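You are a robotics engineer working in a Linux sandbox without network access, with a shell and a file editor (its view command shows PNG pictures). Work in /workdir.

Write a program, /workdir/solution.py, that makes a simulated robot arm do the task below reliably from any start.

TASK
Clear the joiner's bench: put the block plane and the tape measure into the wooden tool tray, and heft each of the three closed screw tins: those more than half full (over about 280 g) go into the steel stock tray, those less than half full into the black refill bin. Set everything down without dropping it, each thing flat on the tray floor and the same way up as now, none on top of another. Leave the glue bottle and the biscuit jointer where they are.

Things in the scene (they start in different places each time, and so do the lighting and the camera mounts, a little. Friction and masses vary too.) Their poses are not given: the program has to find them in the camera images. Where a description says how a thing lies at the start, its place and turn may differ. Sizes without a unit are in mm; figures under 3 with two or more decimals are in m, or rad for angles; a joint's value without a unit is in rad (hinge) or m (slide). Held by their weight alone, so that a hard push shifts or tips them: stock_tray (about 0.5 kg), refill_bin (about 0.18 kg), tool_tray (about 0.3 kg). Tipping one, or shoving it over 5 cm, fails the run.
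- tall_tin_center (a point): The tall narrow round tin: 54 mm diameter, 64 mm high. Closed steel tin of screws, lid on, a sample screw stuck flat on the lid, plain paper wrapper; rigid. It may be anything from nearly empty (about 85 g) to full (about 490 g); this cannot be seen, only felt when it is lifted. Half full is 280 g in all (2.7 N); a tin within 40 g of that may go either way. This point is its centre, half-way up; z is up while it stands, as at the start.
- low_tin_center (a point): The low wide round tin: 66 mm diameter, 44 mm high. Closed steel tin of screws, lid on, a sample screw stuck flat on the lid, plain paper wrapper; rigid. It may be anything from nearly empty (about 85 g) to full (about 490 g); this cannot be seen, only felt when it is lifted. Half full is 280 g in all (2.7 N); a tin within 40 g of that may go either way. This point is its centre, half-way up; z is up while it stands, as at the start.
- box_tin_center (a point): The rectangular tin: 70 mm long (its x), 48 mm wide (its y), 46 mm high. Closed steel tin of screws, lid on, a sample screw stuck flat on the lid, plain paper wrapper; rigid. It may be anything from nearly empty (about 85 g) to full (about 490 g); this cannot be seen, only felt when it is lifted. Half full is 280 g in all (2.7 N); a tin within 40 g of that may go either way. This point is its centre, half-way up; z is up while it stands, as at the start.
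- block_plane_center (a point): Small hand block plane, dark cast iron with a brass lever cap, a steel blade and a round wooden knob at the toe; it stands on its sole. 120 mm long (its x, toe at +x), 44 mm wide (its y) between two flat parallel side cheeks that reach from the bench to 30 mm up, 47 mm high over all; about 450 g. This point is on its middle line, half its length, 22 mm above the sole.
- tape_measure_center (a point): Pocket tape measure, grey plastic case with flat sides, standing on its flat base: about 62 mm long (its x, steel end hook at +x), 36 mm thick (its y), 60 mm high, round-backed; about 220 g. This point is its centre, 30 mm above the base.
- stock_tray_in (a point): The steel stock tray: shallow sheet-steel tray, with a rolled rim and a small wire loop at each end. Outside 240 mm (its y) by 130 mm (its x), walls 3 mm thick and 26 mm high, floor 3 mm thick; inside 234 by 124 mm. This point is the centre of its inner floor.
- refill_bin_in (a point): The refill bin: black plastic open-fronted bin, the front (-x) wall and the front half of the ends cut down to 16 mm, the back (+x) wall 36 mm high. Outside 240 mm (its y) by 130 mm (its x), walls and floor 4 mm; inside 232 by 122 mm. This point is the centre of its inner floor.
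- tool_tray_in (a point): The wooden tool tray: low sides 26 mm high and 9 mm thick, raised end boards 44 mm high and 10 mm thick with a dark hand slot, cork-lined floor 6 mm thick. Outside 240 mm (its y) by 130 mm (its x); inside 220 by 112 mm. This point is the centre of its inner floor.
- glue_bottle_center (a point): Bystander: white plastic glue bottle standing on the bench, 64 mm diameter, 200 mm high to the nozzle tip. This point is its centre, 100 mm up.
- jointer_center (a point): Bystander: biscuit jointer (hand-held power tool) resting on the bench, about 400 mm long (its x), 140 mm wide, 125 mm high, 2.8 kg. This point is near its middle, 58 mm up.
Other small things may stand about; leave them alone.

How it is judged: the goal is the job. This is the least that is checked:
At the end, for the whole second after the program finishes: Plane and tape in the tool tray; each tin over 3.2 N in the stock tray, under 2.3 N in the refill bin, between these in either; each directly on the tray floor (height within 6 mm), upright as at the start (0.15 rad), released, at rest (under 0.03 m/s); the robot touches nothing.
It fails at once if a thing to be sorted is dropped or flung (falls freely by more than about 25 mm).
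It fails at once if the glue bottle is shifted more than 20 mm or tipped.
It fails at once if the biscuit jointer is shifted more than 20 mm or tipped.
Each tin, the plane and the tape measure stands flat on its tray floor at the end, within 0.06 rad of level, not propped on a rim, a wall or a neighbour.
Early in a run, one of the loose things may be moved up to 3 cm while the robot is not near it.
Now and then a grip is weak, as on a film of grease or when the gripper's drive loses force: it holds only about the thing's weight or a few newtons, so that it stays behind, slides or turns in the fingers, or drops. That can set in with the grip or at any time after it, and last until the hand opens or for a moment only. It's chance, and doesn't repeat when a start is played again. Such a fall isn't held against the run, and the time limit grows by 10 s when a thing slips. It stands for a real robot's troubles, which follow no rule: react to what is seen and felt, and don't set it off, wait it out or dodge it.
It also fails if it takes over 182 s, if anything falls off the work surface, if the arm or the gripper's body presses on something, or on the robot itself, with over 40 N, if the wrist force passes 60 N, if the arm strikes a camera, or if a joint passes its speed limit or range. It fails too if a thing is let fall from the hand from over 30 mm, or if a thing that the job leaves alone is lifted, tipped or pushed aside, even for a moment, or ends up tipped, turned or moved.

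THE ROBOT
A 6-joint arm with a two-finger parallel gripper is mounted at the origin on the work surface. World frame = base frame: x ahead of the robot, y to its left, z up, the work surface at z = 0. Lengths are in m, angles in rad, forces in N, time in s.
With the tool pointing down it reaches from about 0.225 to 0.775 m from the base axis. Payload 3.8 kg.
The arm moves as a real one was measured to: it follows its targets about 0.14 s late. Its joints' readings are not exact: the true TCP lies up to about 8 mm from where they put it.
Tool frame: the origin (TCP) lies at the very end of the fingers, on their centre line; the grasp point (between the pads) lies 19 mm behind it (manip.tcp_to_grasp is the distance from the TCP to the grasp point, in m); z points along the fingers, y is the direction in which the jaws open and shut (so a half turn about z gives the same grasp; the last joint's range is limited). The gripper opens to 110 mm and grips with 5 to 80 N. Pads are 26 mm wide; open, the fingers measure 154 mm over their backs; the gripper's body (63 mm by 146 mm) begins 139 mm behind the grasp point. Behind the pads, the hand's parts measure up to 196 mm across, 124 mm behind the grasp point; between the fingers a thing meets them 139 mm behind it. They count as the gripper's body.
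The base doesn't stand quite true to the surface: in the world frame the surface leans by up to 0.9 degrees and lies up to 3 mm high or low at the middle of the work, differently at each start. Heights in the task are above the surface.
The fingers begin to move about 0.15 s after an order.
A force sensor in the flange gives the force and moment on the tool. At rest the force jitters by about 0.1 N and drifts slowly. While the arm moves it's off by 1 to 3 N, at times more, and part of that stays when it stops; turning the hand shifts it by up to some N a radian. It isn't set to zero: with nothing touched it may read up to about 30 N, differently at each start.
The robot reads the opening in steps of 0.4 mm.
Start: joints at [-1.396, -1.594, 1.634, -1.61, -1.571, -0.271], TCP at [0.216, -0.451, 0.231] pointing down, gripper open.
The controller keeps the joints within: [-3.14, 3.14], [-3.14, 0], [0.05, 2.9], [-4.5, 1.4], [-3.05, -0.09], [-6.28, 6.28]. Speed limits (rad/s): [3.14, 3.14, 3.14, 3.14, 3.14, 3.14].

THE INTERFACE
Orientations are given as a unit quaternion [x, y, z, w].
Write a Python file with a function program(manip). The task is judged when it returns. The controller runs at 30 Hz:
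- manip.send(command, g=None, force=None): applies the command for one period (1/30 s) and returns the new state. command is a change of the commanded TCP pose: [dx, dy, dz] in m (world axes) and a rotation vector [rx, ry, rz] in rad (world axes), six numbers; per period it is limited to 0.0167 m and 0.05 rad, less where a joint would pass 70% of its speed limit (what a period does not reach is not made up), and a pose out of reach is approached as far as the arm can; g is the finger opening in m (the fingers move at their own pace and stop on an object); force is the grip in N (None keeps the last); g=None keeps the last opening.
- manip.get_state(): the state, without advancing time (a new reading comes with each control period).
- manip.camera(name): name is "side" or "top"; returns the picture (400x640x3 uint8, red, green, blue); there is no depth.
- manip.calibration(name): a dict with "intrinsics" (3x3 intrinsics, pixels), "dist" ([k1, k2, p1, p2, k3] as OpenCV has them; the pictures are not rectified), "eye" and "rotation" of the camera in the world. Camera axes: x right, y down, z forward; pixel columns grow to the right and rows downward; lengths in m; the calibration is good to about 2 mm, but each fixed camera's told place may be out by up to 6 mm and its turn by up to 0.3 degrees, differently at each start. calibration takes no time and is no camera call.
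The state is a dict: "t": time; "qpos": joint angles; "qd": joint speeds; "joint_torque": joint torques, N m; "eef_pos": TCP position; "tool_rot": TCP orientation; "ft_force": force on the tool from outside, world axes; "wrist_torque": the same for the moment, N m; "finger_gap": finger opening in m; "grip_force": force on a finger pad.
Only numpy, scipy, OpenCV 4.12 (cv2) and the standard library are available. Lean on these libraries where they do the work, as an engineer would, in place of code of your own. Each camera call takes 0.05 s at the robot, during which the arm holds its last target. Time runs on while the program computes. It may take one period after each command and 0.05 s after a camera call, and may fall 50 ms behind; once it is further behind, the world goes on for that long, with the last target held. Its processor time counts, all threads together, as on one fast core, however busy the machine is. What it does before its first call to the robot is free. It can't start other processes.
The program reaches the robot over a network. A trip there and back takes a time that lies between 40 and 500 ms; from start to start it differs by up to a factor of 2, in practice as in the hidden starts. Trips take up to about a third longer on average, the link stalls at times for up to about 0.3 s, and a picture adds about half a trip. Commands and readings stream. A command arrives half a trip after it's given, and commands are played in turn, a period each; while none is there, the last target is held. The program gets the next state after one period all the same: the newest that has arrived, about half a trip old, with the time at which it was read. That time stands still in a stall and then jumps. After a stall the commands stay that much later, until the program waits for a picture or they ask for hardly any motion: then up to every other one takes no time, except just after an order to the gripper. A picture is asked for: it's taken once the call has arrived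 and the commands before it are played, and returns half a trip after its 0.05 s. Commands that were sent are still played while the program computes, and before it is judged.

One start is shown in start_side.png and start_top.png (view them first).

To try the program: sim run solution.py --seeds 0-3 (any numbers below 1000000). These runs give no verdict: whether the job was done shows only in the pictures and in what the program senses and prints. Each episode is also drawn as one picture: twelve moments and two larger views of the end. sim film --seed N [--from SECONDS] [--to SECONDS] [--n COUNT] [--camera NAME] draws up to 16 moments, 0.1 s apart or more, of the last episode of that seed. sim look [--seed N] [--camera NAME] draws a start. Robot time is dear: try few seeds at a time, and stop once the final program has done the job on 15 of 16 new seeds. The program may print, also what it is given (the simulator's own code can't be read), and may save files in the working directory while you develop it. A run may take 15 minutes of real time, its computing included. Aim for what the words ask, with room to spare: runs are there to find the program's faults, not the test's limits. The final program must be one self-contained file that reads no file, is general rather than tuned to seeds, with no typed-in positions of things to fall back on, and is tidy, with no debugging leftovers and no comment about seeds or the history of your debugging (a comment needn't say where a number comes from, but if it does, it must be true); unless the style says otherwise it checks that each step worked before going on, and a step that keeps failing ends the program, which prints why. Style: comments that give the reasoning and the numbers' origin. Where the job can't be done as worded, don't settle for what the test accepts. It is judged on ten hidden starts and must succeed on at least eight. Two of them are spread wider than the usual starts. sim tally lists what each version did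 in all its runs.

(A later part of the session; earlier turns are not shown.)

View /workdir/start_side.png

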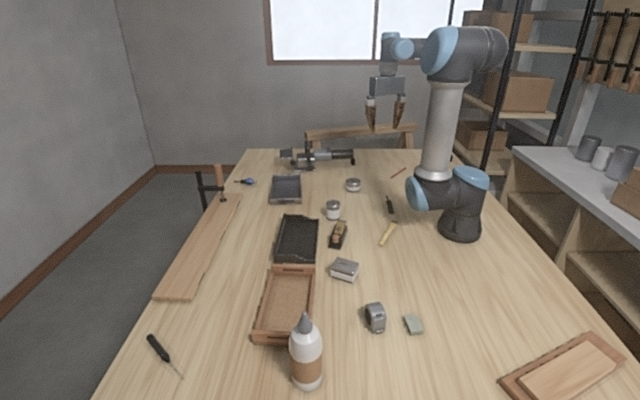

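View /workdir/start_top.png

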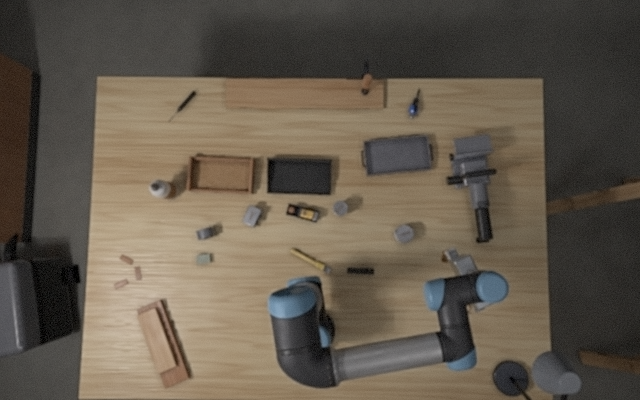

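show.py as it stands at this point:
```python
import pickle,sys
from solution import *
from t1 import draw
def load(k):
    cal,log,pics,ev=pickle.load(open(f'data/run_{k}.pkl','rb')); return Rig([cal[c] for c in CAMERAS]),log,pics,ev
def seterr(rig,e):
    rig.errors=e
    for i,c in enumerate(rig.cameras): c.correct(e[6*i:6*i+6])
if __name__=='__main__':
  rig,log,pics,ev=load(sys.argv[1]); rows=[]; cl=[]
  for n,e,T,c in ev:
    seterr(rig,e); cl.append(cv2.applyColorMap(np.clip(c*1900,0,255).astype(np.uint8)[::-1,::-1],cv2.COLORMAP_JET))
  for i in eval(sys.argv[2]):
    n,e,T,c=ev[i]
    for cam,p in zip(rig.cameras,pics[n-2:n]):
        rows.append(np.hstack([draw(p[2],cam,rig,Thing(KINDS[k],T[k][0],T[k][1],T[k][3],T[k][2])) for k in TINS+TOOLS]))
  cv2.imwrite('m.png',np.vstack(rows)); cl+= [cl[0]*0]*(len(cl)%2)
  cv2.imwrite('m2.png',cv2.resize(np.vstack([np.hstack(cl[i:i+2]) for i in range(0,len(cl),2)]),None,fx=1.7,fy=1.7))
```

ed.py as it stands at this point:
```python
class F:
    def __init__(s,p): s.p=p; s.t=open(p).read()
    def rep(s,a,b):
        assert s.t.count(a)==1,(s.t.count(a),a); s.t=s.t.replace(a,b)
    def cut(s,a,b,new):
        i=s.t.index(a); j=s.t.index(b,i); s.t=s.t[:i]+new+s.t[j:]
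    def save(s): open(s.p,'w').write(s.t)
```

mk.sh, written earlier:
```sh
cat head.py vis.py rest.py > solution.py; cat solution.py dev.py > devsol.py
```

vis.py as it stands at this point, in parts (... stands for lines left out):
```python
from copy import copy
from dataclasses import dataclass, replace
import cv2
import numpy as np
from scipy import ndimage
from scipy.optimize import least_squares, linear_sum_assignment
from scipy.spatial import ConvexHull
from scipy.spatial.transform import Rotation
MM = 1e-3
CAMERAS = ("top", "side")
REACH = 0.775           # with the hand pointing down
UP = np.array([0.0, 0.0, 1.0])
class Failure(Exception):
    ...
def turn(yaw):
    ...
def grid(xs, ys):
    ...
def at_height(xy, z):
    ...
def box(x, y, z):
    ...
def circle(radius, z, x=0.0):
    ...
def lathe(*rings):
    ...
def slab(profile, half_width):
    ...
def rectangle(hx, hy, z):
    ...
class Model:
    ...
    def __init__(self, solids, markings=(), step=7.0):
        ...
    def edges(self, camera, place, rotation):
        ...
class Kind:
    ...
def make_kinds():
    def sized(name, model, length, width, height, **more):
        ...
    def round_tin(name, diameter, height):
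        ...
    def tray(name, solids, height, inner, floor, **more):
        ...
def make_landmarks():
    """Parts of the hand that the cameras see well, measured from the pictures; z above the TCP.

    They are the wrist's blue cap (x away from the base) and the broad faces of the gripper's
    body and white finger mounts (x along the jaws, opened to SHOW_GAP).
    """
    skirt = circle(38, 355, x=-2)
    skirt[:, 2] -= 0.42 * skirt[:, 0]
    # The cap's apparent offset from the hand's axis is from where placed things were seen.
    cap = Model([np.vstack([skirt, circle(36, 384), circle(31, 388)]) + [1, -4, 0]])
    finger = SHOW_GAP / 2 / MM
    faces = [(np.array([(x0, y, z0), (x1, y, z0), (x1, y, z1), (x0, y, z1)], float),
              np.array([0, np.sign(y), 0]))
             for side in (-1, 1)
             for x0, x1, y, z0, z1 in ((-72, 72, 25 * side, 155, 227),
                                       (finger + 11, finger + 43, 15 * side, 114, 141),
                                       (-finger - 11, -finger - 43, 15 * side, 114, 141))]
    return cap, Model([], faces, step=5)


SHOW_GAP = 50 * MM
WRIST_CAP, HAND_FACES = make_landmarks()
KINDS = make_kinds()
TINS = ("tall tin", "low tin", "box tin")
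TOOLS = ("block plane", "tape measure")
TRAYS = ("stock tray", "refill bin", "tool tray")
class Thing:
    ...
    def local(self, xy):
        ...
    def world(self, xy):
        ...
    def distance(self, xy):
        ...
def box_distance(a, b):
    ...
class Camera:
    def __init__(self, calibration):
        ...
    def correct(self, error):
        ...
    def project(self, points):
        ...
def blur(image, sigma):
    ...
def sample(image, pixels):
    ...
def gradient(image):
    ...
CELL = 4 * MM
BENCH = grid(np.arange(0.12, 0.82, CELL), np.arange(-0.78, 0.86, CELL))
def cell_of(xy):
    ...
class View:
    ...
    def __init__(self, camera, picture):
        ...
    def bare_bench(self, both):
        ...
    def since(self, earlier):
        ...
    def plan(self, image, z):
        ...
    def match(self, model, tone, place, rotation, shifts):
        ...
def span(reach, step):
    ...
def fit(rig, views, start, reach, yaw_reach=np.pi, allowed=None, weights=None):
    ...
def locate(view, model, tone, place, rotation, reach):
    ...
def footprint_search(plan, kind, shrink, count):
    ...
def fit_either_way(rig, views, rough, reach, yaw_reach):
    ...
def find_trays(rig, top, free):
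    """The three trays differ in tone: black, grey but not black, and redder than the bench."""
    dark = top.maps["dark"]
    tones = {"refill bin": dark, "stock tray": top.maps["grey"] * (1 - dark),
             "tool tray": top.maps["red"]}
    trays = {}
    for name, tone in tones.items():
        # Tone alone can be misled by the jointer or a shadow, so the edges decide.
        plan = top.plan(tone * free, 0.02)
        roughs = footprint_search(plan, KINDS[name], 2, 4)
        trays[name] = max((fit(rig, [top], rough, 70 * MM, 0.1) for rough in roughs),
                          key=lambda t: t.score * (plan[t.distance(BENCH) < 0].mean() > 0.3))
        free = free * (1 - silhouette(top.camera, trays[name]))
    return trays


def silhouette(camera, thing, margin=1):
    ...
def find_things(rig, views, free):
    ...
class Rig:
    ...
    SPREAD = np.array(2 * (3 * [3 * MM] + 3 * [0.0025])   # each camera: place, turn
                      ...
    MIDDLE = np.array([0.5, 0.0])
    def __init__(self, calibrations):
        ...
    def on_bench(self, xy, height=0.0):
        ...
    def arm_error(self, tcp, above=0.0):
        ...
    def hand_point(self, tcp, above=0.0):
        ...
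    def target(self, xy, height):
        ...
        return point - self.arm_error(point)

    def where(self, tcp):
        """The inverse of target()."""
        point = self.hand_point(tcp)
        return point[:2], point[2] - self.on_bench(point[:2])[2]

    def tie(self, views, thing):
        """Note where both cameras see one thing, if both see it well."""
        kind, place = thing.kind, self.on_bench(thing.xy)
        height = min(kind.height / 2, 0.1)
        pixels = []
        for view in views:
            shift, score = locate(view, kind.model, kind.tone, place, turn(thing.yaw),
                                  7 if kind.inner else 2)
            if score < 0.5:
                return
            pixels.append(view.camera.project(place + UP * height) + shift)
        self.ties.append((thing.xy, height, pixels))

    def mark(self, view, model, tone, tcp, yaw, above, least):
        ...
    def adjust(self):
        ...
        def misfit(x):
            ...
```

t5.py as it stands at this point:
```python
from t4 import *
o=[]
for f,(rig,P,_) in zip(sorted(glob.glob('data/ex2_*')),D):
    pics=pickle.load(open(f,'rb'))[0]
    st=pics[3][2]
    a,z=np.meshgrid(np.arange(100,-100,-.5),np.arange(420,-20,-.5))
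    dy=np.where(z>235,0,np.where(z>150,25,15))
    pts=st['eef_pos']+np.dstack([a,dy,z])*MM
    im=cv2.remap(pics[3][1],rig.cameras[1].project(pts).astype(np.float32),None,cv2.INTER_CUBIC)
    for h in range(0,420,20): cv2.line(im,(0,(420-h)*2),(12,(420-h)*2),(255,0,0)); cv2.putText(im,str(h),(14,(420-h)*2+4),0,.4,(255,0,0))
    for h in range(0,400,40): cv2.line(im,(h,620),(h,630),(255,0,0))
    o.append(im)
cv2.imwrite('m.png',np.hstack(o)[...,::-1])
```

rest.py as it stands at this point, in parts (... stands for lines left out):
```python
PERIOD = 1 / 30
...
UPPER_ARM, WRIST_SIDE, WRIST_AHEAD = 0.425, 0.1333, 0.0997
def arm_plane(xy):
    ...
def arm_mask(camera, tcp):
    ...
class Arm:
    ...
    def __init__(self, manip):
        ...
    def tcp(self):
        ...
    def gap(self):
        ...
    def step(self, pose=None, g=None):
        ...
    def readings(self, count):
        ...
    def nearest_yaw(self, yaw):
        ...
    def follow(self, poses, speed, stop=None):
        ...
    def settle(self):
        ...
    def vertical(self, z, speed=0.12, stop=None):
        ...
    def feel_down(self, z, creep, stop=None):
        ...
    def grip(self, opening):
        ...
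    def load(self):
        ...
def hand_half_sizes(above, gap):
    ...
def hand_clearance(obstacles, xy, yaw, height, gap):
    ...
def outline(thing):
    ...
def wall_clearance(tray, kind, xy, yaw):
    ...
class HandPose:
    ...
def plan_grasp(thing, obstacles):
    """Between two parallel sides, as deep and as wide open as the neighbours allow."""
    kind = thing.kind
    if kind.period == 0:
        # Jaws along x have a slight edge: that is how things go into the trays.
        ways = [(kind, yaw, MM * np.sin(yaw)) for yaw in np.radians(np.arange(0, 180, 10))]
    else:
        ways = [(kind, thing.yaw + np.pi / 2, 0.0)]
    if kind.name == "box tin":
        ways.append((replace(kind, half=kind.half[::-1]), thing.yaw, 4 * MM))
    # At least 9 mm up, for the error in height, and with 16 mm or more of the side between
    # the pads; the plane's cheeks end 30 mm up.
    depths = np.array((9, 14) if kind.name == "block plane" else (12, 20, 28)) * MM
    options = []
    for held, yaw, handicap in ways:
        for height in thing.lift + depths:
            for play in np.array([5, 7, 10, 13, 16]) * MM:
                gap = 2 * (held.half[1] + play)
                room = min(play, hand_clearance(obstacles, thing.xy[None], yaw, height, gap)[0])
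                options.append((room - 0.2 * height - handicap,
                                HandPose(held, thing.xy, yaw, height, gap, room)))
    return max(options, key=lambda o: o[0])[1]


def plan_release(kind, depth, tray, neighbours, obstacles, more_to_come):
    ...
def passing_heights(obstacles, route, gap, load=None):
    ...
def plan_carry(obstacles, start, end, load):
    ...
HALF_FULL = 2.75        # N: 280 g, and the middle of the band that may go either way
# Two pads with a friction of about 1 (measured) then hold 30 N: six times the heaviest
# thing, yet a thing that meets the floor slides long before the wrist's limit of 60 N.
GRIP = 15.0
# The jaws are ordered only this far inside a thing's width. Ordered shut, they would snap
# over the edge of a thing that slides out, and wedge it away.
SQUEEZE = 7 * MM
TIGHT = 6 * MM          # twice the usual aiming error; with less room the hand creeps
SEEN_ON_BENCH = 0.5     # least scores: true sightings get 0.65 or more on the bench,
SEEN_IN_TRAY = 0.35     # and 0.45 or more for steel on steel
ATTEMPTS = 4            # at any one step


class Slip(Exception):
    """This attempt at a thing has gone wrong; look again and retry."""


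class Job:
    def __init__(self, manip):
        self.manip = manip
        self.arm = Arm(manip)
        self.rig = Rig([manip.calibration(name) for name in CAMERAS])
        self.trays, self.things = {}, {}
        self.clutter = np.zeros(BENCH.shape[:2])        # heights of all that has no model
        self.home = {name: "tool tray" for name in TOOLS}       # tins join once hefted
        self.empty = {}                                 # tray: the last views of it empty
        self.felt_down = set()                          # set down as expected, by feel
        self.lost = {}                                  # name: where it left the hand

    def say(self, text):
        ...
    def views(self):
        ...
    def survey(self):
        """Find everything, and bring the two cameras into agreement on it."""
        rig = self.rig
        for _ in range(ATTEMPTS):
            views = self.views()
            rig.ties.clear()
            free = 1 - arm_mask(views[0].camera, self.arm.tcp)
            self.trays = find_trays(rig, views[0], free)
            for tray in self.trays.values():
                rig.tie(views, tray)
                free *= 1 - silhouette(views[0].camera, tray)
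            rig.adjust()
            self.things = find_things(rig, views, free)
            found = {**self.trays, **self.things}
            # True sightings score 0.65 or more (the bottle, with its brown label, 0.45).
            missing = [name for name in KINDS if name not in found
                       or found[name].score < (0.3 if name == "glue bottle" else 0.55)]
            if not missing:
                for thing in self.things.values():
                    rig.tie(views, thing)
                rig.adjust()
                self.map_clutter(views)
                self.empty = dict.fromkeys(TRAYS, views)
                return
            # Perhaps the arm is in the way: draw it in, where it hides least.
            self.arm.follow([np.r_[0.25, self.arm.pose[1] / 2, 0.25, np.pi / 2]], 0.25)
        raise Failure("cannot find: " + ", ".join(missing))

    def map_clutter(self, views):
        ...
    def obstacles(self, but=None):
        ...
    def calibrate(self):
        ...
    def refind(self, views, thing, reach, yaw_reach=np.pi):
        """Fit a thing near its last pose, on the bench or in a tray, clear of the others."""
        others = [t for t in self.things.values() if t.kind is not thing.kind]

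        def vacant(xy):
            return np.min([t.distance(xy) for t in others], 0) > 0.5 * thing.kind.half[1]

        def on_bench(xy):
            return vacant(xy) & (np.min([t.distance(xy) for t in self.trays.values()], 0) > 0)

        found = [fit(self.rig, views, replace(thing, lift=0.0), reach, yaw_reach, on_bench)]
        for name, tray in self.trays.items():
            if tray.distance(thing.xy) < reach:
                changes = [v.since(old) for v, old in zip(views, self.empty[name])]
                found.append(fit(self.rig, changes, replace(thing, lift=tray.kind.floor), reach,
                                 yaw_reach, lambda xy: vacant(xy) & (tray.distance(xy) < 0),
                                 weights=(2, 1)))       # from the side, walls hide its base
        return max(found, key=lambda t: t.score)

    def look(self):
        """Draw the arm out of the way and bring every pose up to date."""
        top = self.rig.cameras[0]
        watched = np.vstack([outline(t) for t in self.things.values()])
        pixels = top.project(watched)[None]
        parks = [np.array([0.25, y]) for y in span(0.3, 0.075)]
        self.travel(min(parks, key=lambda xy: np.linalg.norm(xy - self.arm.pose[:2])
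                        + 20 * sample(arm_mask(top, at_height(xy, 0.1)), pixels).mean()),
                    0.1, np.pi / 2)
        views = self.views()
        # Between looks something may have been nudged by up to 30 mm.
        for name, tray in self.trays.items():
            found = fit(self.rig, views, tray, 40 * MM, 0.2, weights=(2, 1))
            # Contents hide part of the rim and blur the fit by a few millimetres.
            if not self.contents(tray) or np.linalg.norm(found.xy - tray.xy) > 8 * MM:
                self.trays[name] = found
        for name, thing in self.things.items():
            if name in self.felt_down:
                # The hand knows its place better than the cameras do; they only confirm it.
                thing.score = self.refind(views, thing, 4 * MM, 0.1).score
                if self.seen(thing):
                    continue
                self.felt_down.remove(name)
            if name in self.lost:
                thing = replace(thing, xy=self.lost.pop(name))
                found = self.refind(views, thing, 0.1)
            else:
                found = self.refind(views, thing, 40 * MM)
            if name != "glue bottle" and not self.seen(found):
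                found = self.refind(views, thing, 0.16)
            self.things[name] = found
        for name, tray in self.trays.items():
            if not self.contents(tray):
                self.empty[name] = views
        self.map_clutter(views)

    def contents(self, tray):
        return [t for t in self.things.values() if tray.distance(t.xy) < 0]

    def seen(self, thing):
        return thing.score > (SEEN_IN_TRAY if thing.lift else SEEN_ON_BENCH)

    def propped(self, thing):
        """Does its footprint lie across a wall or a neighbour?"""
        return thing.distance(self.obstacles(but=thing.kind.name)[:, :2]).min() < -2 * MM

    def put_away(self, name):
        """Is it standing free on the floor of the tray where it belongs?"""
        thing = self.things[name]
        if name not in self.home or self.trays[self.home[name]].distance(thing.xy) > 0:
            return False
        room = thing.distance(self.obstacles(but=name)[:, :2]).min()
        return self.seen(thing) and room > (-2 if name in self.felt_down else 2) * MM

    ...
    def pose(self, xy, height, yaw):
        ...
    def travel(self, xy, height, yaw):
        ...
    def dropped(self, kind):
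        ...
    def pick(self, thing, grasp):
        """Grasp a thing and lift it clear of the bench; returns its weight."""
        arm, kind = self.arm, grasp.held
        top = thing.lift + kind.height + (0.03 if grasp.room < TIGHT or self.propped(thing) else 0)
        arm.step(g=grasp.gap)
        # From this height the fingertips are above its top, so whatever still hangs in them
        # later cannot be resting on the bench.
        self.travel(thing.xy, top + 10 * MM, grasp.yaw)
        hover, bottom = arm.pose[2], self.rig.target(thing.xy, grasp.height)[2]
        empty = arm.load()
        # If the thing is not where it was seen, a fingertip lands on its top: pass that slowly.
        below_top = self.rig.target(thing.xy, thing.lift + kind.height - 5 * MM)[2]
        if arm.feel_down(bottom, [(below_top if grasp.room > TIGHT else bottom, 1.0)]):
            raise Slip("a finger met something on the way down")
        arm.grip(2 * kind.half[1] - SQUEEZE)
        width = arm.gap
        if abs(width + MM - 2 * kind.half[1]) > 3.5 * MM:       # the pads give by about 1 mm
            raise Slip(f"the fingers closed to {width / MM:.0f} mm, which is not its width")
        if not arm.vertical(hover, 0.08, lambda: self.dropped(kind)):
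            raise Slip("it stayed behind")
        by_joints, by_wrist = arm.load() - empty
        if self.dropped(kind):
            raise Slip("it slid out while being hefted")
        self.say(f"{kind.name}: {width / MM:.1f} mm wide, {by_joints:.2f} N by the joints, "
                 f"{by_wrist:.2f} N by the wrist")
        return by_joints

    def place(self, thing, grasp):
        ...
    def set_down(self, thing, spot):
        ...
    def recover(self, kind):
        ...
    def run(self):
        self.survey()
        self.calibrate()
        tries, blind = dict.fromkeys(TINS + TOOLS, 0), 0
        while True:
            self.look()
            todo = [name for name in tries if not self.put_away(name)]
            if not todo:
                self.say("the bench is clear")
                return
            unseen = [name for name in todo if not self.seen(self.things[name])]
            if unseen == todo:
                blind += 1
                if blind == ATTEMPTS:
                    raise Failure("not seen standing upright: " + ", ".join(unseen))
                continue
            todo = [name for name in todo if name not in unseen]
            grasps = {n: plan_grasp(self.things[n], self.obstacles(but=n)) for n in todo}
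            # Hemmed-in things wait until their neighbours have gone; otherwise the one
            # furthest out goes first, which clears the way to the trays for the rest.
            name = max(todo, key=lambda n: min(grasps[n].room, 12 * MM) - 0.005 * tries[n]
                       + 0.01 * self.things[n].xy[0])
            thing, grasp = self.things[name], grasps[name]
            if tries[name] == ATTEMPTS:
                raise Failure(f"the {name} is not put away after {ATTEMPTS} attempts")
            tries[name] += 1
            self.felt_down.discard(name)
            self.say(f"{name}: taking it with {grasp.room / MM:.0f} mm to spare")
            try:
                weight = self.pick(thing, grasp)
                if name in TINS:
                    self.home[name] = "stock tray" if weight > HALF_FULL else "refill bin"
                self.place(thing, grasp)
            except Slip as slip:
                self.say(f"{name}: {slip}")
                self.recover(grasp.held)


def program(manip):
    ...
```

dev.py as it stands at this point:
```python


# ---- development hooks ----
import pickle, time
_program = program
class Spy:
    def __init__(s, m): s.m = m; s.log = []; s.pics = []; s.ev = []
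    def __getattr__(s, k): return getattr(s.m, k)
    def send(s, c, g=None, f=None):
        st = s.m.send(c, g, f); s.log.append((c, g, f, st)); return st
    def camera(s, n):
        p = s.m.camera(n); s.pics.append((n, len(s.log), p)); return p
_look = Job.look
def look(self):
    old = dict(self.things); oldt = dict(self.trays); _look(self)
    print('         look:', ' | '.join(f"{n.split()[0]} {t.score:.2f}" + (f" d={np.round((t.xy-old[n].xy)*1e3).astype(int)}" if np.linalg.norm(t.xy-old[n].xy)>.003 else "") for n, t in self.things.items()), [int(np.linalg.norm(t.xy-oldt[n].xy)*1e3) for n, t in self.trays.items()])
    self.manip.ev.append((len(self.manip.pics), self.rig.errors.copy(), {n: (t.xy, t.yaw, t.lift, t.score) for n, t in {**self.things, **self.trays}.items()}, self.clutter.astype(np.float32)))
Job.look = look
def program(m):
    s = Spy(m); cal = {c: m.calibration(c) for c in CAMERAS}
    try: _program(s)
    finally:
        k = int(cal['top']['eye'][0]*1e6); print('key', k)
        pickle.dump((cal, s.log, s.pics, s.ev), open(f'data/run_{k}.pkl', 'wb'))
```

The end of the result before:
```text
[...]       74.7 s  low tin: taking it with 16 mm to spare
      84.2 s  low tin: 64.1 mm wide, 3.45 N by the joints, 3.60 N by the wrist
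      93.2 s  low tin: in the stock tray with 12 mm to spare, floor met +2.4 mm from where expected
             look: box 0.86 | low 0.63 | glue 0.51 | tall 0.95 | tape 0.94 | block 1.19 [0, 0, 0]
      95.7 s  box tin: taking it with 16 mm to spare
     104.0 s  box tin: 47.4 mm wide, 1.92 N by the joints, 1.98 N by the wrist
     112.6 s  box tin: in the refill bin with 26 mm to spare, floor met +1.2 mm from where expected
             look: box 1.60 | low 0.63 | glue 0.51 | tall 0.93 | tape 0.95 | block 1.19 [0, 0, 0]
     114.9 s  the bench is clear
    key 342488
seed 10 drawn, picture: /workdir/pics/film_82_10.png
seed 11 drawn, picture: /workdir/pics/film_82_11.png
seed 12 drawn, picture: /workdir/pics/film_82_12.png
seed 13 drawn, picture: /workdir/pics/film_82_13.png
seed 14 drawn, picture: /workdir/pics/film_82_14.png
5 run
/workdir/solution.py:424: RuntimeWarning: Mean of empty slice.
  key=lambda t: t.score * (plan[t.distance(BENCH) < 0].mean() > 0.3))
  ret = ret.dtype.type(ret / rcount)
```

```bash
cd /workdir; python3 - <<'E'
from show import *
np.set_printoptions(precision=1,suppress=True,linewidth=160)
rig,log,pics,ev=load(379307); seterr(rig,ev[0][1]); print(rig.errors/rig.SPREAD)
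S=[l[3] for l in log]; t=np.array([s['t'] for s in S])
for i in np.where(np.diff(t)>.35)[0]: print('gap',t[i].round(1),np.diff(t)[i].round(2))
for s in S:
    if 97.8<s['t']<98.5: print(round(s['t'],2),s['eef_pos']*1e3,rig.where(s['eef_pos'])[1]*1e3,s['ft_force'])
print(ev[-1][2])
E
python3 show.py 379307 "[-1]"; mv m.png a.png; python3 show.py 374049 "[-1]"; python3 -c "
import cv2,numpy as np
cv2.imwrite('m.png',np.vstack([cv2.imread('a.png'),cv2.imread('m.png')]))"
```

View /workdir/m.png

```text
[-0.4 -0.4  0.6 -0.2 -0.   0.8 -0.3 -0.9 -0.2 -0.9 -0.8 -0.8 -0.6 -0.9  0.4 -0.7  1.   0.5  0.  -0.2 -0.8  0.2  1.2]
gap 3.2 0.36
gap 5.8 0.37
gap 8.3 0.36
gap 11.0 0.93
gap 30.8 0.93
gap 52.0 0.95
gap 71.8 0.88
gap 91.0 0.86
gap 102.1 2.63
gap 113.4 2.49
gap 124.8 2.72
97.83 [329.  339.3  25.7] 26.238335813125317 [3.5 8.4 6.8]
97.86 [329.  339.3  24.4] 24.92352606021176 [3.2 8.8 6.6]
97.89 [329.  339.3  23. ] 23.596409563923267 [3.4 8.3 6.5]
97.92 [329.  339.3  21.7] 22.277172860059594 [3.2 8.5 6.4]
97.96 [329.  339.3  20.4] 20.93388324299152 [3.1 8.2 6.6]
97.99 [329.  339.3  19. ] 19.61836744800638 [3.4 8.  6.3]
98.02 [329.  339.3  18. ] 18.61766180470909 [3.4 7.5 6.5]
98.06 [329.  339.3  16.4] 16.95928470786494 [3.7 7.9 6.5]
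98.08 [329.  339.3  15.4] 15.949169385611546 [3.9 8.  6.2]
98.12 [329.  339.3  13.7] 14.284010510812221 [3.5 8.1 5.9]
98.16 [329.  339.3  12.4] 12.965662976514105 [3.  8.3 6. ]
98.18 [329.  339.3  11.5] 12.025715657698202 [3.5 9.  5.6]
98.18 [329.  339.3  11.5] 12.025715657698202 [3.5 9.  5.6]
98.18 [329.  339.3  11.5] 12.025715657698202 [3.5 9.  5.6]
98.18 [329.  339.3  11.5] 12.025715657698202 [3.5 9.  5.6]
98.18 [329.  339.3  11.5] 12.025715657698202 [3.5 9.  5.6]
98.18 [329.  339.3  11.5] 12.025715657698202 [3.5 9.  5.6]
98.39 [329.1 339.4   8.9] 9.46952597368077 [ 0.9  6.1 16.6]
98.42 [329.1 339.4   8.9] 9.44276521747686 [ 0.6  5.8 16.9]
98.46 [329.1 339.4   8.9] 9.428784745289564 [ 0.5  5.7 17.1]
98.49 [329.1 339.4   8.9] 9.435261305697367 [ 0.1  6.2 17.3]
{'box tin': (array([ 0.6, -0.3]), np.float64(-1.5323333943305324), 0.004, np.float64(1.2608776551149987)), 'tape measure': (array([ 0.7, -0.1]), np.float64(0.024574043575475102), 0.006, np.float64(1.1071300781378268)), 'glue bottle': (array([0.4, 0.5]), np.float64(0.0), 0.0, np.float64(0.5751539416751092)), 'low tin': (array([ 0.6, -0.4]), np.float64(0.7365946332620962), 0.004, np.float64(1.4284159493074515)), 'tall tin': (array([ 0.6, -0.2]), np.float64(-1.0087346187322335), 0.004, np.float64(1.3679919968114165)), 'block plane': (array([0.3, 0.3]), np.float64(0.86624071024214), 0.0, np.float64(1.0701708168503266)), 'refill bin': (array([ 0.6, -0.3]), np.float64(0.03846293246436412), 0.0, np.float64(1.3946869338073011)), 'stock tray': (array([0.6, 0.3]), np.float64(-0.04764817864674708), 0.0, np.float64(0.9957223915496058)), 'tool tray': (array([ 0.7, -0. ]), np.float64(0.024574043575475234), 0.0, np.float64(0.9789527289833764))}
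```

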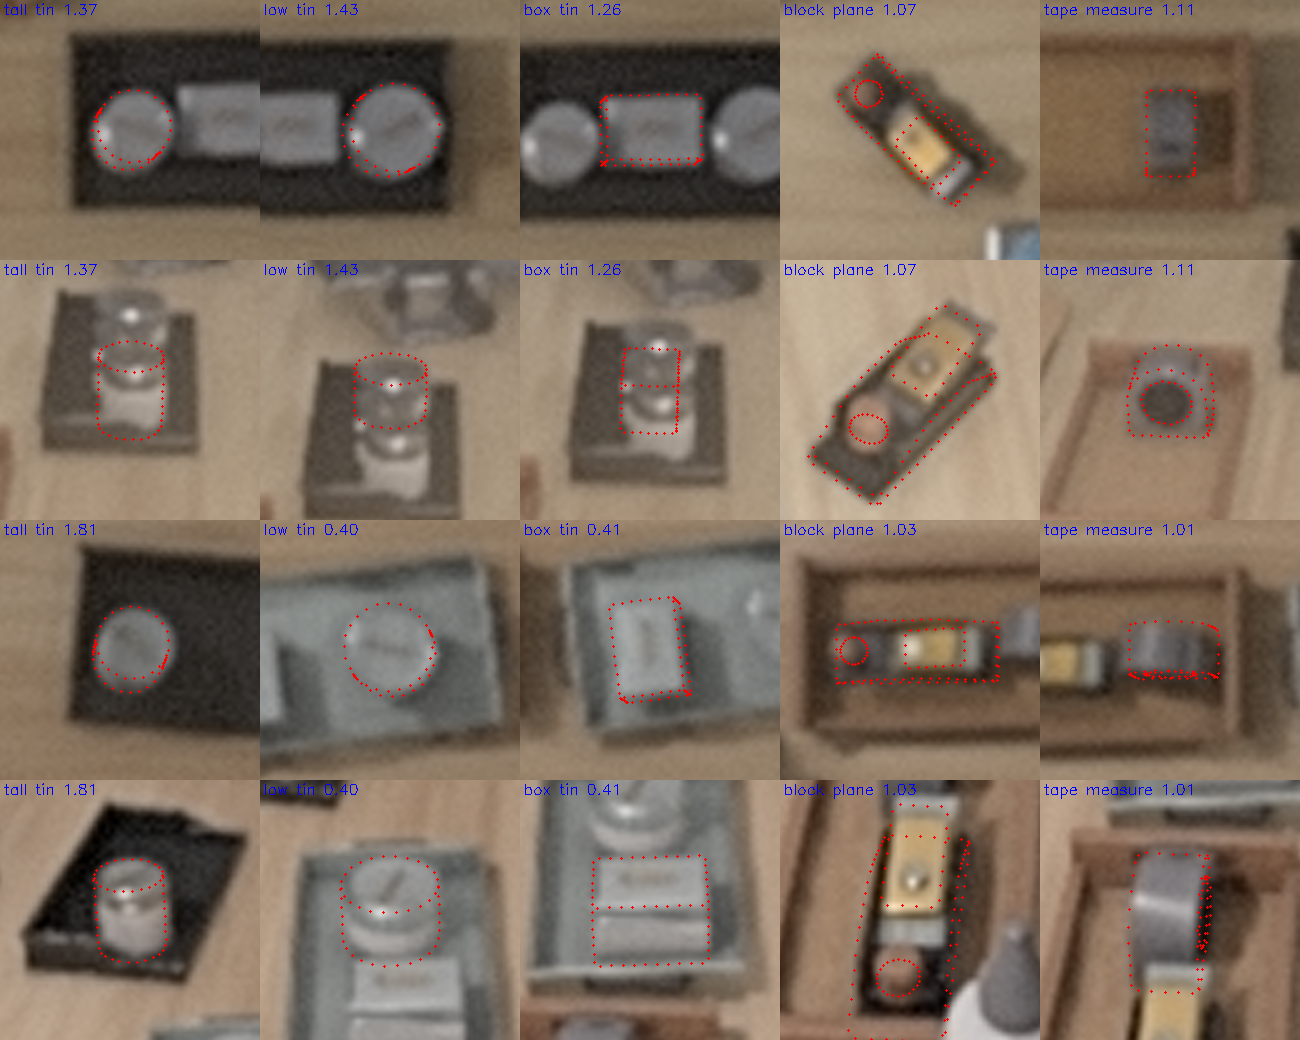

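```bash
cd /workdir; python3 - <<'E'
from ed import F
v=F('vis.py')
v.rep("circle(38, 355, x=-2)","circle(38, 361, x=-2)"); v.rep("circle(36, 384), circle(31, 388)","circle(36, 390), circle(31, 394)")
v.rep("155, 227","161, 233"); v.t=v.t.replace("114, 141","120, 147")
v.rep("(plan[t.distance(BENCH) < 0].mean() > 0.3))","(plan[cell_of(t.world(inner))].mean() > 0.3))")
v.rep("    trays = {}\n    for name, tone","    trays, inner = {}, grid(span(0.05, 0.01), span(0.1, 0.01))\n    for name, tone")
v.save()
E
sh mk.sh; cat > t9.py <<'E'
from show import *
import glob
np.set_printoptions(precision=2,suppress=True,linewidth=160)
def calib(cal,first,st0,marks):
    class M:
        def get_state(s): return st0
        def calibration(s,c): return cal[c]
        def camera(s,c): return first[CAMERAS.index(c)]
    j=Job(M()); j.survey(); rig=j.rig
    for a,b,st in marks:
        top,side=View(rig.cameras[0],a),View(rig.cameras[1],b); tcp=st['eef_pos']
        rig.mark(top,WRIST_CAP,'blue',tcp,st['qpos'][0],.38,.8); rig.mark(side,WRIST_CAP,'blue',tcp,st['qpos'][0],.38,.7); rig.mark(side,HAND_FACES,'grey',tcp,0,.16,.35)
    rig.adjust(); return rig
for f in sorted(glob.glob('data/ex2_*')):
    pics,cal,T=pickle.load(open(f,'rb')); rig=calib(cal,pics[0],pics[0][2],[pics[1],pics[3]])
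    print([round(rig.where(t)[1]*1e3,1) for t in T],len(rig.marks))
E_=[]
for f in sorted(glob.glob('data/run_*')):
    cal,log,pics,ev=pickle.load(open(f,'rb'))
    rig=calib(cal,[p[2] for p in pics[:2]],log[0][3],[(pics[i][2],pics[i+1][2],log[pics[i][1]-1][3]) for i in(2,4,6)]); E_.append(rig.errors/rig.SPREAD)
    if '379307' in f: print('seed10',rig.where(np.array([.3291,.3394,.0095]))[1]*1e3)
    if len(rig.marks)<9: print(f,len(rig.marks))
print(np.mean(E_,0),np.std(E_,0))
junk=[];absent=[]
for f in sorted(glob.glob('data/run_*'))[:10]:
    rig,log,pics,ev=load(f[9:-4]); seterr(rig,ev[0][1]); V=lambda n:[View(c,p[2]) for c,p in zip(rig.cameras,pics[n-2:n])]
    j=Job.__new__(Job); j.rig=rig; ref=V(ev[0][0]); j.empty=dict.fromkeys(TRAYS,ref)
    mk=lambda n,T:Thing(KINDS[n],T[0],T[1],T[3],T[2])
    for e in ev[1:-1]:
        vs=V(e[0]); j.things={n:mk(n,e[2][n]) for n in TINS+TOOLS}; j.trays={n:mk(n,e[2][n]) for n in TRAYS}
        for n in TINS+TOOLS:
            fin=mk(n,ev[-1][2][n])
            if fin.lift and not e[2][n][2]:
                absent.append(j.refind(vs,fin,.004,.1).score); w=j.refind(vs,fin,.04); junk.append((w.score,w.lift>0))
print('absent',np.percentile(absent,[50,90,100])); junk=np.array(junk); print('junk tray',np.percentile(junk[junk[:,1]>0,0],[50,90,100]),'bench',np.percentile(junk[junk[:,1]==0,0],[50,90,100]))
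E
OMP_NUM_THREADS=1 python3 t9.py
```

```text
[np.float64(0.3), np.float64(3.2)] 6
[np.float64(0.1), np.float64(4.0)] 6
[np.float64(2.3), np.float64(3.6)] 6
[np.float64(3.5), np.float64(2.1)] 6
[np.float64(-1.2), np.float64(-1.5)] 6
seed10 4.074091497680538
[-0.26 -0.3   0.75 -0.26  0.36 -0.06 -0.71 -0.52  0.14 -0.16 -0.44 -0.71  0.09 -0.55  0.3  -0.67  1.11 -1.03 -0.12  0.09 -0.4  -0.31  1.03] [0.55 0.46 0.25 0.53 0.62 0.61 0.54 0.42 0.43 0.68 0.61 0.61 0.3  0.8  0.88 0.32 0.27 0.39 0.2  0.19 0.2  0.36 0.24]
absent [0.03 0.25 0.39]
junk tray [0.15 0.46 0.56] bench [0.25 0.25 0.25]
```

```bash
cd /workdir; python3 - <<'E'
from ed import F
v=F('vis.py')
v.rep("circle(38, 361, x=-2)","circle(38, 363, x=-2)"); v.rep("circle(36, 390), circle(31, 394)","circle(36, 392), circle(31, 396)")
v.rep("161, 233","163, 235"); v.t=v.t.replace("120, 147","122, 149")
v.rep('''    body and white finger mounts (x along the jaws, opened to SHOW_GAP).
''','''    body and white finger mounts (x along the jaws, opened to SHOW_GAP). Their common height
    is set so that the calibration agrees with where the fingertips touched the bench.
''')
v.rep('''    def tie(self''','''    def touched(self, excess):
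        """The fingertips met the bench while believed to be `excess` above it."""
        self.errors[17] -= excess

    def tie(self''')
v.save()
r=F('rest.py')
r.rep("        self.empty = {}                                 # tray: the last views of it empty\n","        self.before = {}                                # name: last views of it on the bench\n")
r.rep("                self.empty = dict.fromkeys(TRAYS, views)\n","")
r.cut("        for name, tray in self.trays.items():\n            if tray.distance(thing.xy) < reach","    def look(",'''        before = self.before.get(thing.kind.name)       # None if never taken up
        for tray in self.trays.values():
            if before and tray.distance(thing.xy) < reach:
                changes = [view.since(old) for view, old in zip(views, before)]
                found.append(fit(self.rig, changes, replace(thing, lift=tray.kind.floor), reach,
                                 yaw_reach, lambda xy: vacant(xy) & (tray.distance(xy) < 0),
                                 weights=(2, 1)))       # from the side, walls hide its base
        return max(found, key=certainty)

''')
r.cut("        for name, tray in self.trays.items():\n            if not self.contents(tray):","    def contents(",'''        self.map_clutter(views)
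        return views

''')
r.cut("    def seen(self","    def propped","")
r.t=r.t.replace("not self.seen(found)","certainty(found) < 0").replace("not self.seen(self.things[name])","certainty(self.things[name]) < 0").replace("self.seen(thing)","certainty(thing) > 0")
r.cut("SEEN_ON_BENCH","ATTEMPTS = 4","")
r.rep('''class Slip(''','''def certainty(thing):
    """Positive for a believable sighting. True ones score 0.65 or more on the bench, and
    0.4 or more for a steel tin in the steel tray."""
    return thing.score - (0.25 if thing.lift else 0.5)


class Slip(''')
r.rep("            self.look()\n","            views = self.look()\n")
r.rep("            self.felt_down.discard(name)\n","            self.felt_down.discard(name)\n            if not thing.lift:\n                self.before[name] = views\n")
r.cut("        if arm.feel_down(bottom,","        arm.grip(2 * kind",'''        creep = [(below_top if grasp.room > TIGHT else bottom, 1.0), (bottom, bottom + 4 * MM)]
        if arm.feel_down(bottom, creep):
            excess = self.rig.where(arm.tcp)[1] - thing.lift
            if excess < 15 * MM:                # no rim is that low
                self.rig.touched(excess)
            raise Slip(f"a finger met something {excess / MM:.0f} mm up")
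''')
r.rep("(9, 14) if","(10, 14) if"); r.rep("At least 9 mm up","At least 10 mm up")
r.save()
E
sed -i 's/; _look(self)/; v = _look(self)/; s/^Job.look = look/    return v\nJob.look = look/' dev.py
sh mk.sh; sim run devsol.py --seeds 10-10 | tee r3.log;  sim run devsol.py --seeds 15-21 | tee -a r3.log | grep -v look: | grep -v "taking it with 16"
```

```text
seed 10: ran (141.7 s, 4.77 s of it while the program computed)
  peaks (forces smoothed over 0.04 s; joint_speed as a share of its limit): {'wrist_N': 18.12, 'joint_speed': 0.51}
  printed:
             look: box 0.77 d=[-1 -4] | tape 0.80 | glue 0.58 d=[-1 -3] | low 0.82 | tall 0.69 d=[ 0 -4] | block 1.07 d=[-2 -3] [15, 2, 1]
      11.0 s  tall tin: taking it with 16 mm to spare
      19.8 s  tall tin: it stayed behind
             look: box 0.78 | tape 0.81 | glue 0.58 | low 0.82 | tall 0.69 | block 1.10 [0, 0, 0]
      23.1 s  low tin: taking it with 16 mm to spare
      33.1 s  low tin: 64.1 mm wide, 2.66 N by the joints, 3.12 N by the wrist
      41.8 s  low tin: in the refill bin with 11 mm to spare, floor met -1.5 mm from where expected
             look: box 0.78 | tape 0.80 | glue 0.58 | low 1.64 | tall 0.68 | block 1.10 [0, 0, 0]
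      44.4 s  box tin: taking it with 16 mm to spare
      54.0 s  box tin: 47.1 mm wide, 2.58 N by the joints, 2.64 N by the wrist
      61.4 s  box tin: in the refill bin with 11 mm to spare, floor met -0.4 mm from where expected
             look: box 1.62 | tape 0.80 | glue 0.57 | low 1.54 | tall 0.69 | block 1.10 [0, 0, 0]
      63.6 s  block plane: taking it with 16 mm to spare
      73.8 s  block plane: 42.7 mm wide, 4.60 N by the joints, 4.74 N by the wrist
      82.7 s  block plane: in the tool tray with 11 mm to spare, floor met -1.3 mm from where expected
             look: box 1.62 | tape 0.80 | glue 0.58 | low 1.54 | tall 0.68 | block 0.85 [0, 0, 0]
      85.3 s  tall tin: taking it with 16 mm to spare
      94.5 s  tall tin: 52.1 mm wide, 1.45 N by the joints, 1.95 N by the wrist
     103.4 s  tall tin: in the refill bin with 12 mm to spare, floor met -0.8 mm from where expected
             look: box 1.48 | tape 0.79 | glue 0.58 | low 1.55 | tall 1.38 | block 0.86 [0, 0, 0]
     105.9 s  tape measure: taking it with 16 mm to spare
     114.3 s  tape measure: it stayed behind
             look: box 1.47 | tape 0.77 | glue 0.57 | low 1.55 | tall 1.38 | block 0.86 [0, 0, 0]
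     118.5 s  tape measure: taking it with 16 mm to spare
     128.3 s  tape measure: 35.1 mm wide, 2.05 N by the joints, 2.41 N by the wrist
     137.0 s  tape measure: in the tool tray with 13 mm to spare, floor met +0.0 mm from where expected
             look: box 1.51 | tape 1.18 | glue 0.58 | low 1.55 | tall 1.38 | block 0.83 [0, 0, 0]
     139.6 s  the bench is clear
    key 379307
seed 10 drawn, picture: /workdir/pics/film_83_10.png
1 run
seed 15: ran (111.47 s, 3.66 s of it while the program computed)
  peaks (forces smoothed over 0.04 s; joint_speed as a share of its limit): {'wrist_N': 14.03, 'joint_speed': 0.56}
  printed:
      19.9 s  block plane: 42.7 mm wide, 4.91 N by the joints, 4.97 N by the wrist
      27.9 s  block plane: in the tool tray with 11 mm to spare, floor met -0.1 mm from where expected
      40.3 s  tape measure: 36.6 mm wide, 2.08 N by the joints, 2.68 N by the wrist
      48.7 s  tape measure: in the tool tray with 13 mm to spare, floor met +0.3 mm from where expected
      60.3 s  low tin: 64.1 mm wide, 2.21 N by the joints, 2.86 N by the wrist
      67.1 s  low tin: in the refill bin with 11 mm to spare, floor met +0.9 mm from where expected
      78.3 s  box tin: 47.1 mm wide, 0.92 N by the joints, 1.33 N by the wrist
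      85.8 s  box tin: in the refill bin with 11 mm to spare, floor met +1.4 mm from where expected
      98.5 s  tall tin: 52.1 mm wide, 3.33 N by the joints, 3.94 N by the wrist
     107.0 s  tall tin: in the stock tray with 35 mm to spare, floor met +1.1 mm from where expected
     109.5 s  the bench is clear
    key 326412
seed 16: ran (116.55 s, 4.18 s of it while the program computed)
  peaks (forces smoothed over 0.04 s; joint_speed as a share of its limit): {'wrist_N': 14.34, 'joint_speed': 0.51}
  printed:
      21.4 s  tape measure: 35.5 mm wide, 2.59 N by the joints, 3.25 N by the wrist
      30.7 s  tape measure: in the tool tray with 13 mm to spare, floor met -3.9 mm from where expected
      42.3 s  low tin: 64.1 mm wide, 4.63 N by the joints, 5.27 N by the wrist
      52.1 s  low tin: in the stock tray with 12 mm to spare, floor met +5.3 mm from where expected
      63.5 s  block plane: 42.7 mm wide, 3.65 N by the joints, 4.20 N by the wrist
      72.4 s  block plane: in the tool tray with 14 mm to spare, floor met -2.2 mm from where expected
      84.0 s  box tin: 47.1 mm wide, 2.37 N by the joints, 2.89 N by the wrist
      91.5 s  box tin: in the refill bin with 11 mm to spare, floor met +2.5 mm from where expected
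     103.9 s  tall tin: 52.1 mm wide, 0.85 N by the joints, 1.43 N by the wrist
     112.0 s  tall tin: in the refill bin with 28 mm to spare, floor met +3.9 mm from where expected
     114.5 s  the bench is clear
    key 338958
seed 17: ran (116.17 s, 3.85 s of it while the program computed)
  peaks (forces smoothed over 0.04 s; joint_speed as a share of its limit): {'wrist_N': 22.17, 'joint_speed': 0.48}
  printed:
      20.1 s  tape measure: 35.1 mm wide, 2.03 N by the joints, 2.51 N by the wrist
      27.3 s  tape measure: in the tool tray with 13 mm to spare, floor met -0.7 mm from where expected
      39.0 s  block plane: 42.7 mm wide, 3.82 N by the joints, 4.33 N by the wrist
      46.8 s  block plane: in the tool tray with 14 mm to spare, floor met +0.9 mm from where expected
      58.8 s  box tin: 47.1 mm wide, 2.04 N by the joints, 2.34 N by the wrist
      67.4 s  box tin: in the refill bin with 11 mm to spare, floor met +0.9 mm from where expected
      79.5 s  tall tin: 52.1 mm wide, 4.44 N by the joints, 4.63 N by the wrist
      89.3 s  tall tin: in the stock tray with 12 mm to spare, floor met +2.5 mm from where expected
     101.3 s  low tin: 64.1 mm wide, 0.88 N by the joints, 1.50 N by the wrist
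     111.8 s  low tin: in the refill bin with 23 mm to spare, floor met +1.5 mm from where expected
     114.1 s  the bench is clear
    key 355893
seed 18: ran (139.66 s, 6.76 s of it while the program computed)
  peaks (forces smoothed over 0.04 s; joint_speed as a share of its limit): {'wrist_N': 22.43, 'joint_speed': 0.61}
  printed:
      21.0 s  tall tin: 52.5 mm wide, 3.60 N by the joints, 3.97 N by the wrist
      27.9 s  tall tin: in the stock tray with 12 mm to spare, floor met +2.2 mm from where expected
      40.1 s  tape measure: 35.1 mm wide, 1.76 N by the joints, 2.13 N by the wrist
      46.8 s  tape measure: in the tool tray with 13 mm to spare, floor met -0.3 mm from where expected
      56.5 s  block plane: it stayed behind
      71.3 s  low tin: it stayed behind
      85.2 s  box tin: 69.5 mm wide, 1.73 N by the joints, 1.55 N by the wrist
      93.0 s  box tin: in the refill bin with 10 mm to spare, floor met +3.8 mm from where expected
     104.2 s  block plane: 42.7 mm wide, 3.64 N by the joints, 4.06 N by the wrist
     114.2 s  block plane: in the tool tray with 14 mm to spare, floor met +0.2 mm from where expected
     125.9 s  low tin: 64.1 mm wide, 1.65 N by the joints, 2.45 N by the wrist
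     135.2 s  low tin: in the refill bin with 28 mm to spare, floor met +3.2 mm from where expected
     137.7 s  the bench is clear
    key 321849
seed 19: ran (111.07 s, 3.64 s of it while the program computed)
  peaks (forces smoothed over 0.04 s; joint_speed as a share of its limit): {'wrist_N': 20.4, 'joint_speed': 0.52}
  printed:
      19.7 s  box tin: 69.1 mm wide, 2.86 N by the joints, 3.47 N by the wrist
      26.7 s  box tin: in the stock tray with 12 mm to spare, floor met +1.7 mm from where expected
      39.2 s  tall tin: 52.1 mm wide, 2.85 N by the joints, 3.23 N by the wrist
      46.2 s  tall tin: in the stock tray with 12 mm to spare, floor met +3.3 mm from where expected
      57.8 s  block plane: 42.7 mm wide, 3.71 N by the joints, 3.72 N by the wrist
      65.9 s  block plane: in the tool tray with 11 mm to spare, floor met -0.2 mm from where expected
      78.1 s  tape measure: 36.2 mm wide, 1.79 N by the joints, 2.50 N by the wrist
      86.4 s  tape measure: in the tool tray with 13 mm to spare, floor met +0.8 mm from where expected
      98.0 s  low tin: 64.1 mm wide, 0.97 N by the joints, 1.19 N by the wrist
     106.8 s  low tin: in the refill bin with 28 mm to spare, floor met +6.7 mm from where expected
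     109.1 s  the bench is clear
    key 342012
seed 20: ran (125.03 s, 6.56 s of it while the program computed)
  peaks (forces smoothed over 0.04 s; joint_speed as a share of its limit): {'wrist_N': 20.78, 'joint_speed': 0.56}
  printed:
      20.0 s  tape measure: 35.5 mm wide, 1.83 N by the joints, 2.19 N by the wrist
      28.6 s  tape measure: in the tool tray with 13 mm to spare, floor met +3.9 mm from where expected
      40.9 s  box tin: 47.1 mm wide, 3.32 N by the joints, 3.74 N by the wrist
      47.0 s  box tin: in the stock tray with 12 mm to spare, floor met +1.5 mm from where expected
      59.2 s  tall tin: 52.1 mm wide, 1.23 N by the joints, 1.49 N by the wrist
      66.5 s  tall tin: in the refill bin with 11 mm to spare, floor met +1.7 mm from where expected
      78.2 s  block plane: it slid out while being hefted
      92.3 s  low tin: 64.1 mm wide, 2.55 N by the joints, 3.39 N by the wrist
     101.1 s  low tin: in the refill bin with 25 mm to spare, floor met +6.5 mm from where expected
     112.4 s  block plane: 42.7 mm wide, 4.77 N by the joints, 5.18 N by the wrist
     120.5 s  block plane: in the tool tray with 14 mm to spare, floor met +2.3 mm from where expected
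     123.0 s  the bench is clear
    key 340023
seed 21: ran (122.7 s, 4.28 s of it while the program computed)
  peaks (forces smoothed over 0.04 s; joint_speed as a share of its limit): {'wrist_N': 15.37, 'joint_speed': 0.47}
  printed:
      18.7 s  low tin: 64.1 mm wide, 3.16 N by the joints, 3.82 N by the wrist
      28.0 s  low tin: in the stock tray with 12 mm to spare, floor met +3.2 mm from where expected
      40.2 s  block plane: 42.7 mm wide, 5.00 N by the joints, 5.63 N by the wrist
      49.0 s  block plane: in the tool tray with 11 mm to spare, floor met -0.3 mm from where expected
      61.2 s  tall tin: 52.1 mm wide, 3.67 N by the joints, 4.12 N by the wrist
      69.1 s  tall tin: in the stock tray with 12 mm to spare, floor met -0.7 mm from where expected
      80.0 s  box tin: 47.4 mm wide, 2.39 N by the joints, 2.47 N by the wrist
      86.5 s  box tin: in the refill bin with 26 mm to spare, floor met -0.6 mm from where expected
      97.7 s  tape measure: it stayed behind
     109.6 s  tape measure: 35.8 mm wide, 1.97 N by the joints, 2.36 N by the wrist
     118.2 s  tape measure: in the tool tray with 13 mm to spare, floor met -1.6 mm from where expected
     120.7 s  the bench is clear
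    key 379839
seed 15 drawn, picture: /workdir/pics/film_90_15.png
seed 16 drawn, picture: /workdir/pics/film_90_16.png
seed 17 drawn, picture: /workdir/pics/film_90_17.png
seed 18 drawn, picture: /workdir/pics/film_90_18.png
seed 19 drawn, picture: /workdir/pics/film_90_19.png
seed 20 drawn, picture: /workdir/pics/film_90_20.png
seed 21 drawn, picture: /workdir/pics/film_90_21.png
7 run
```

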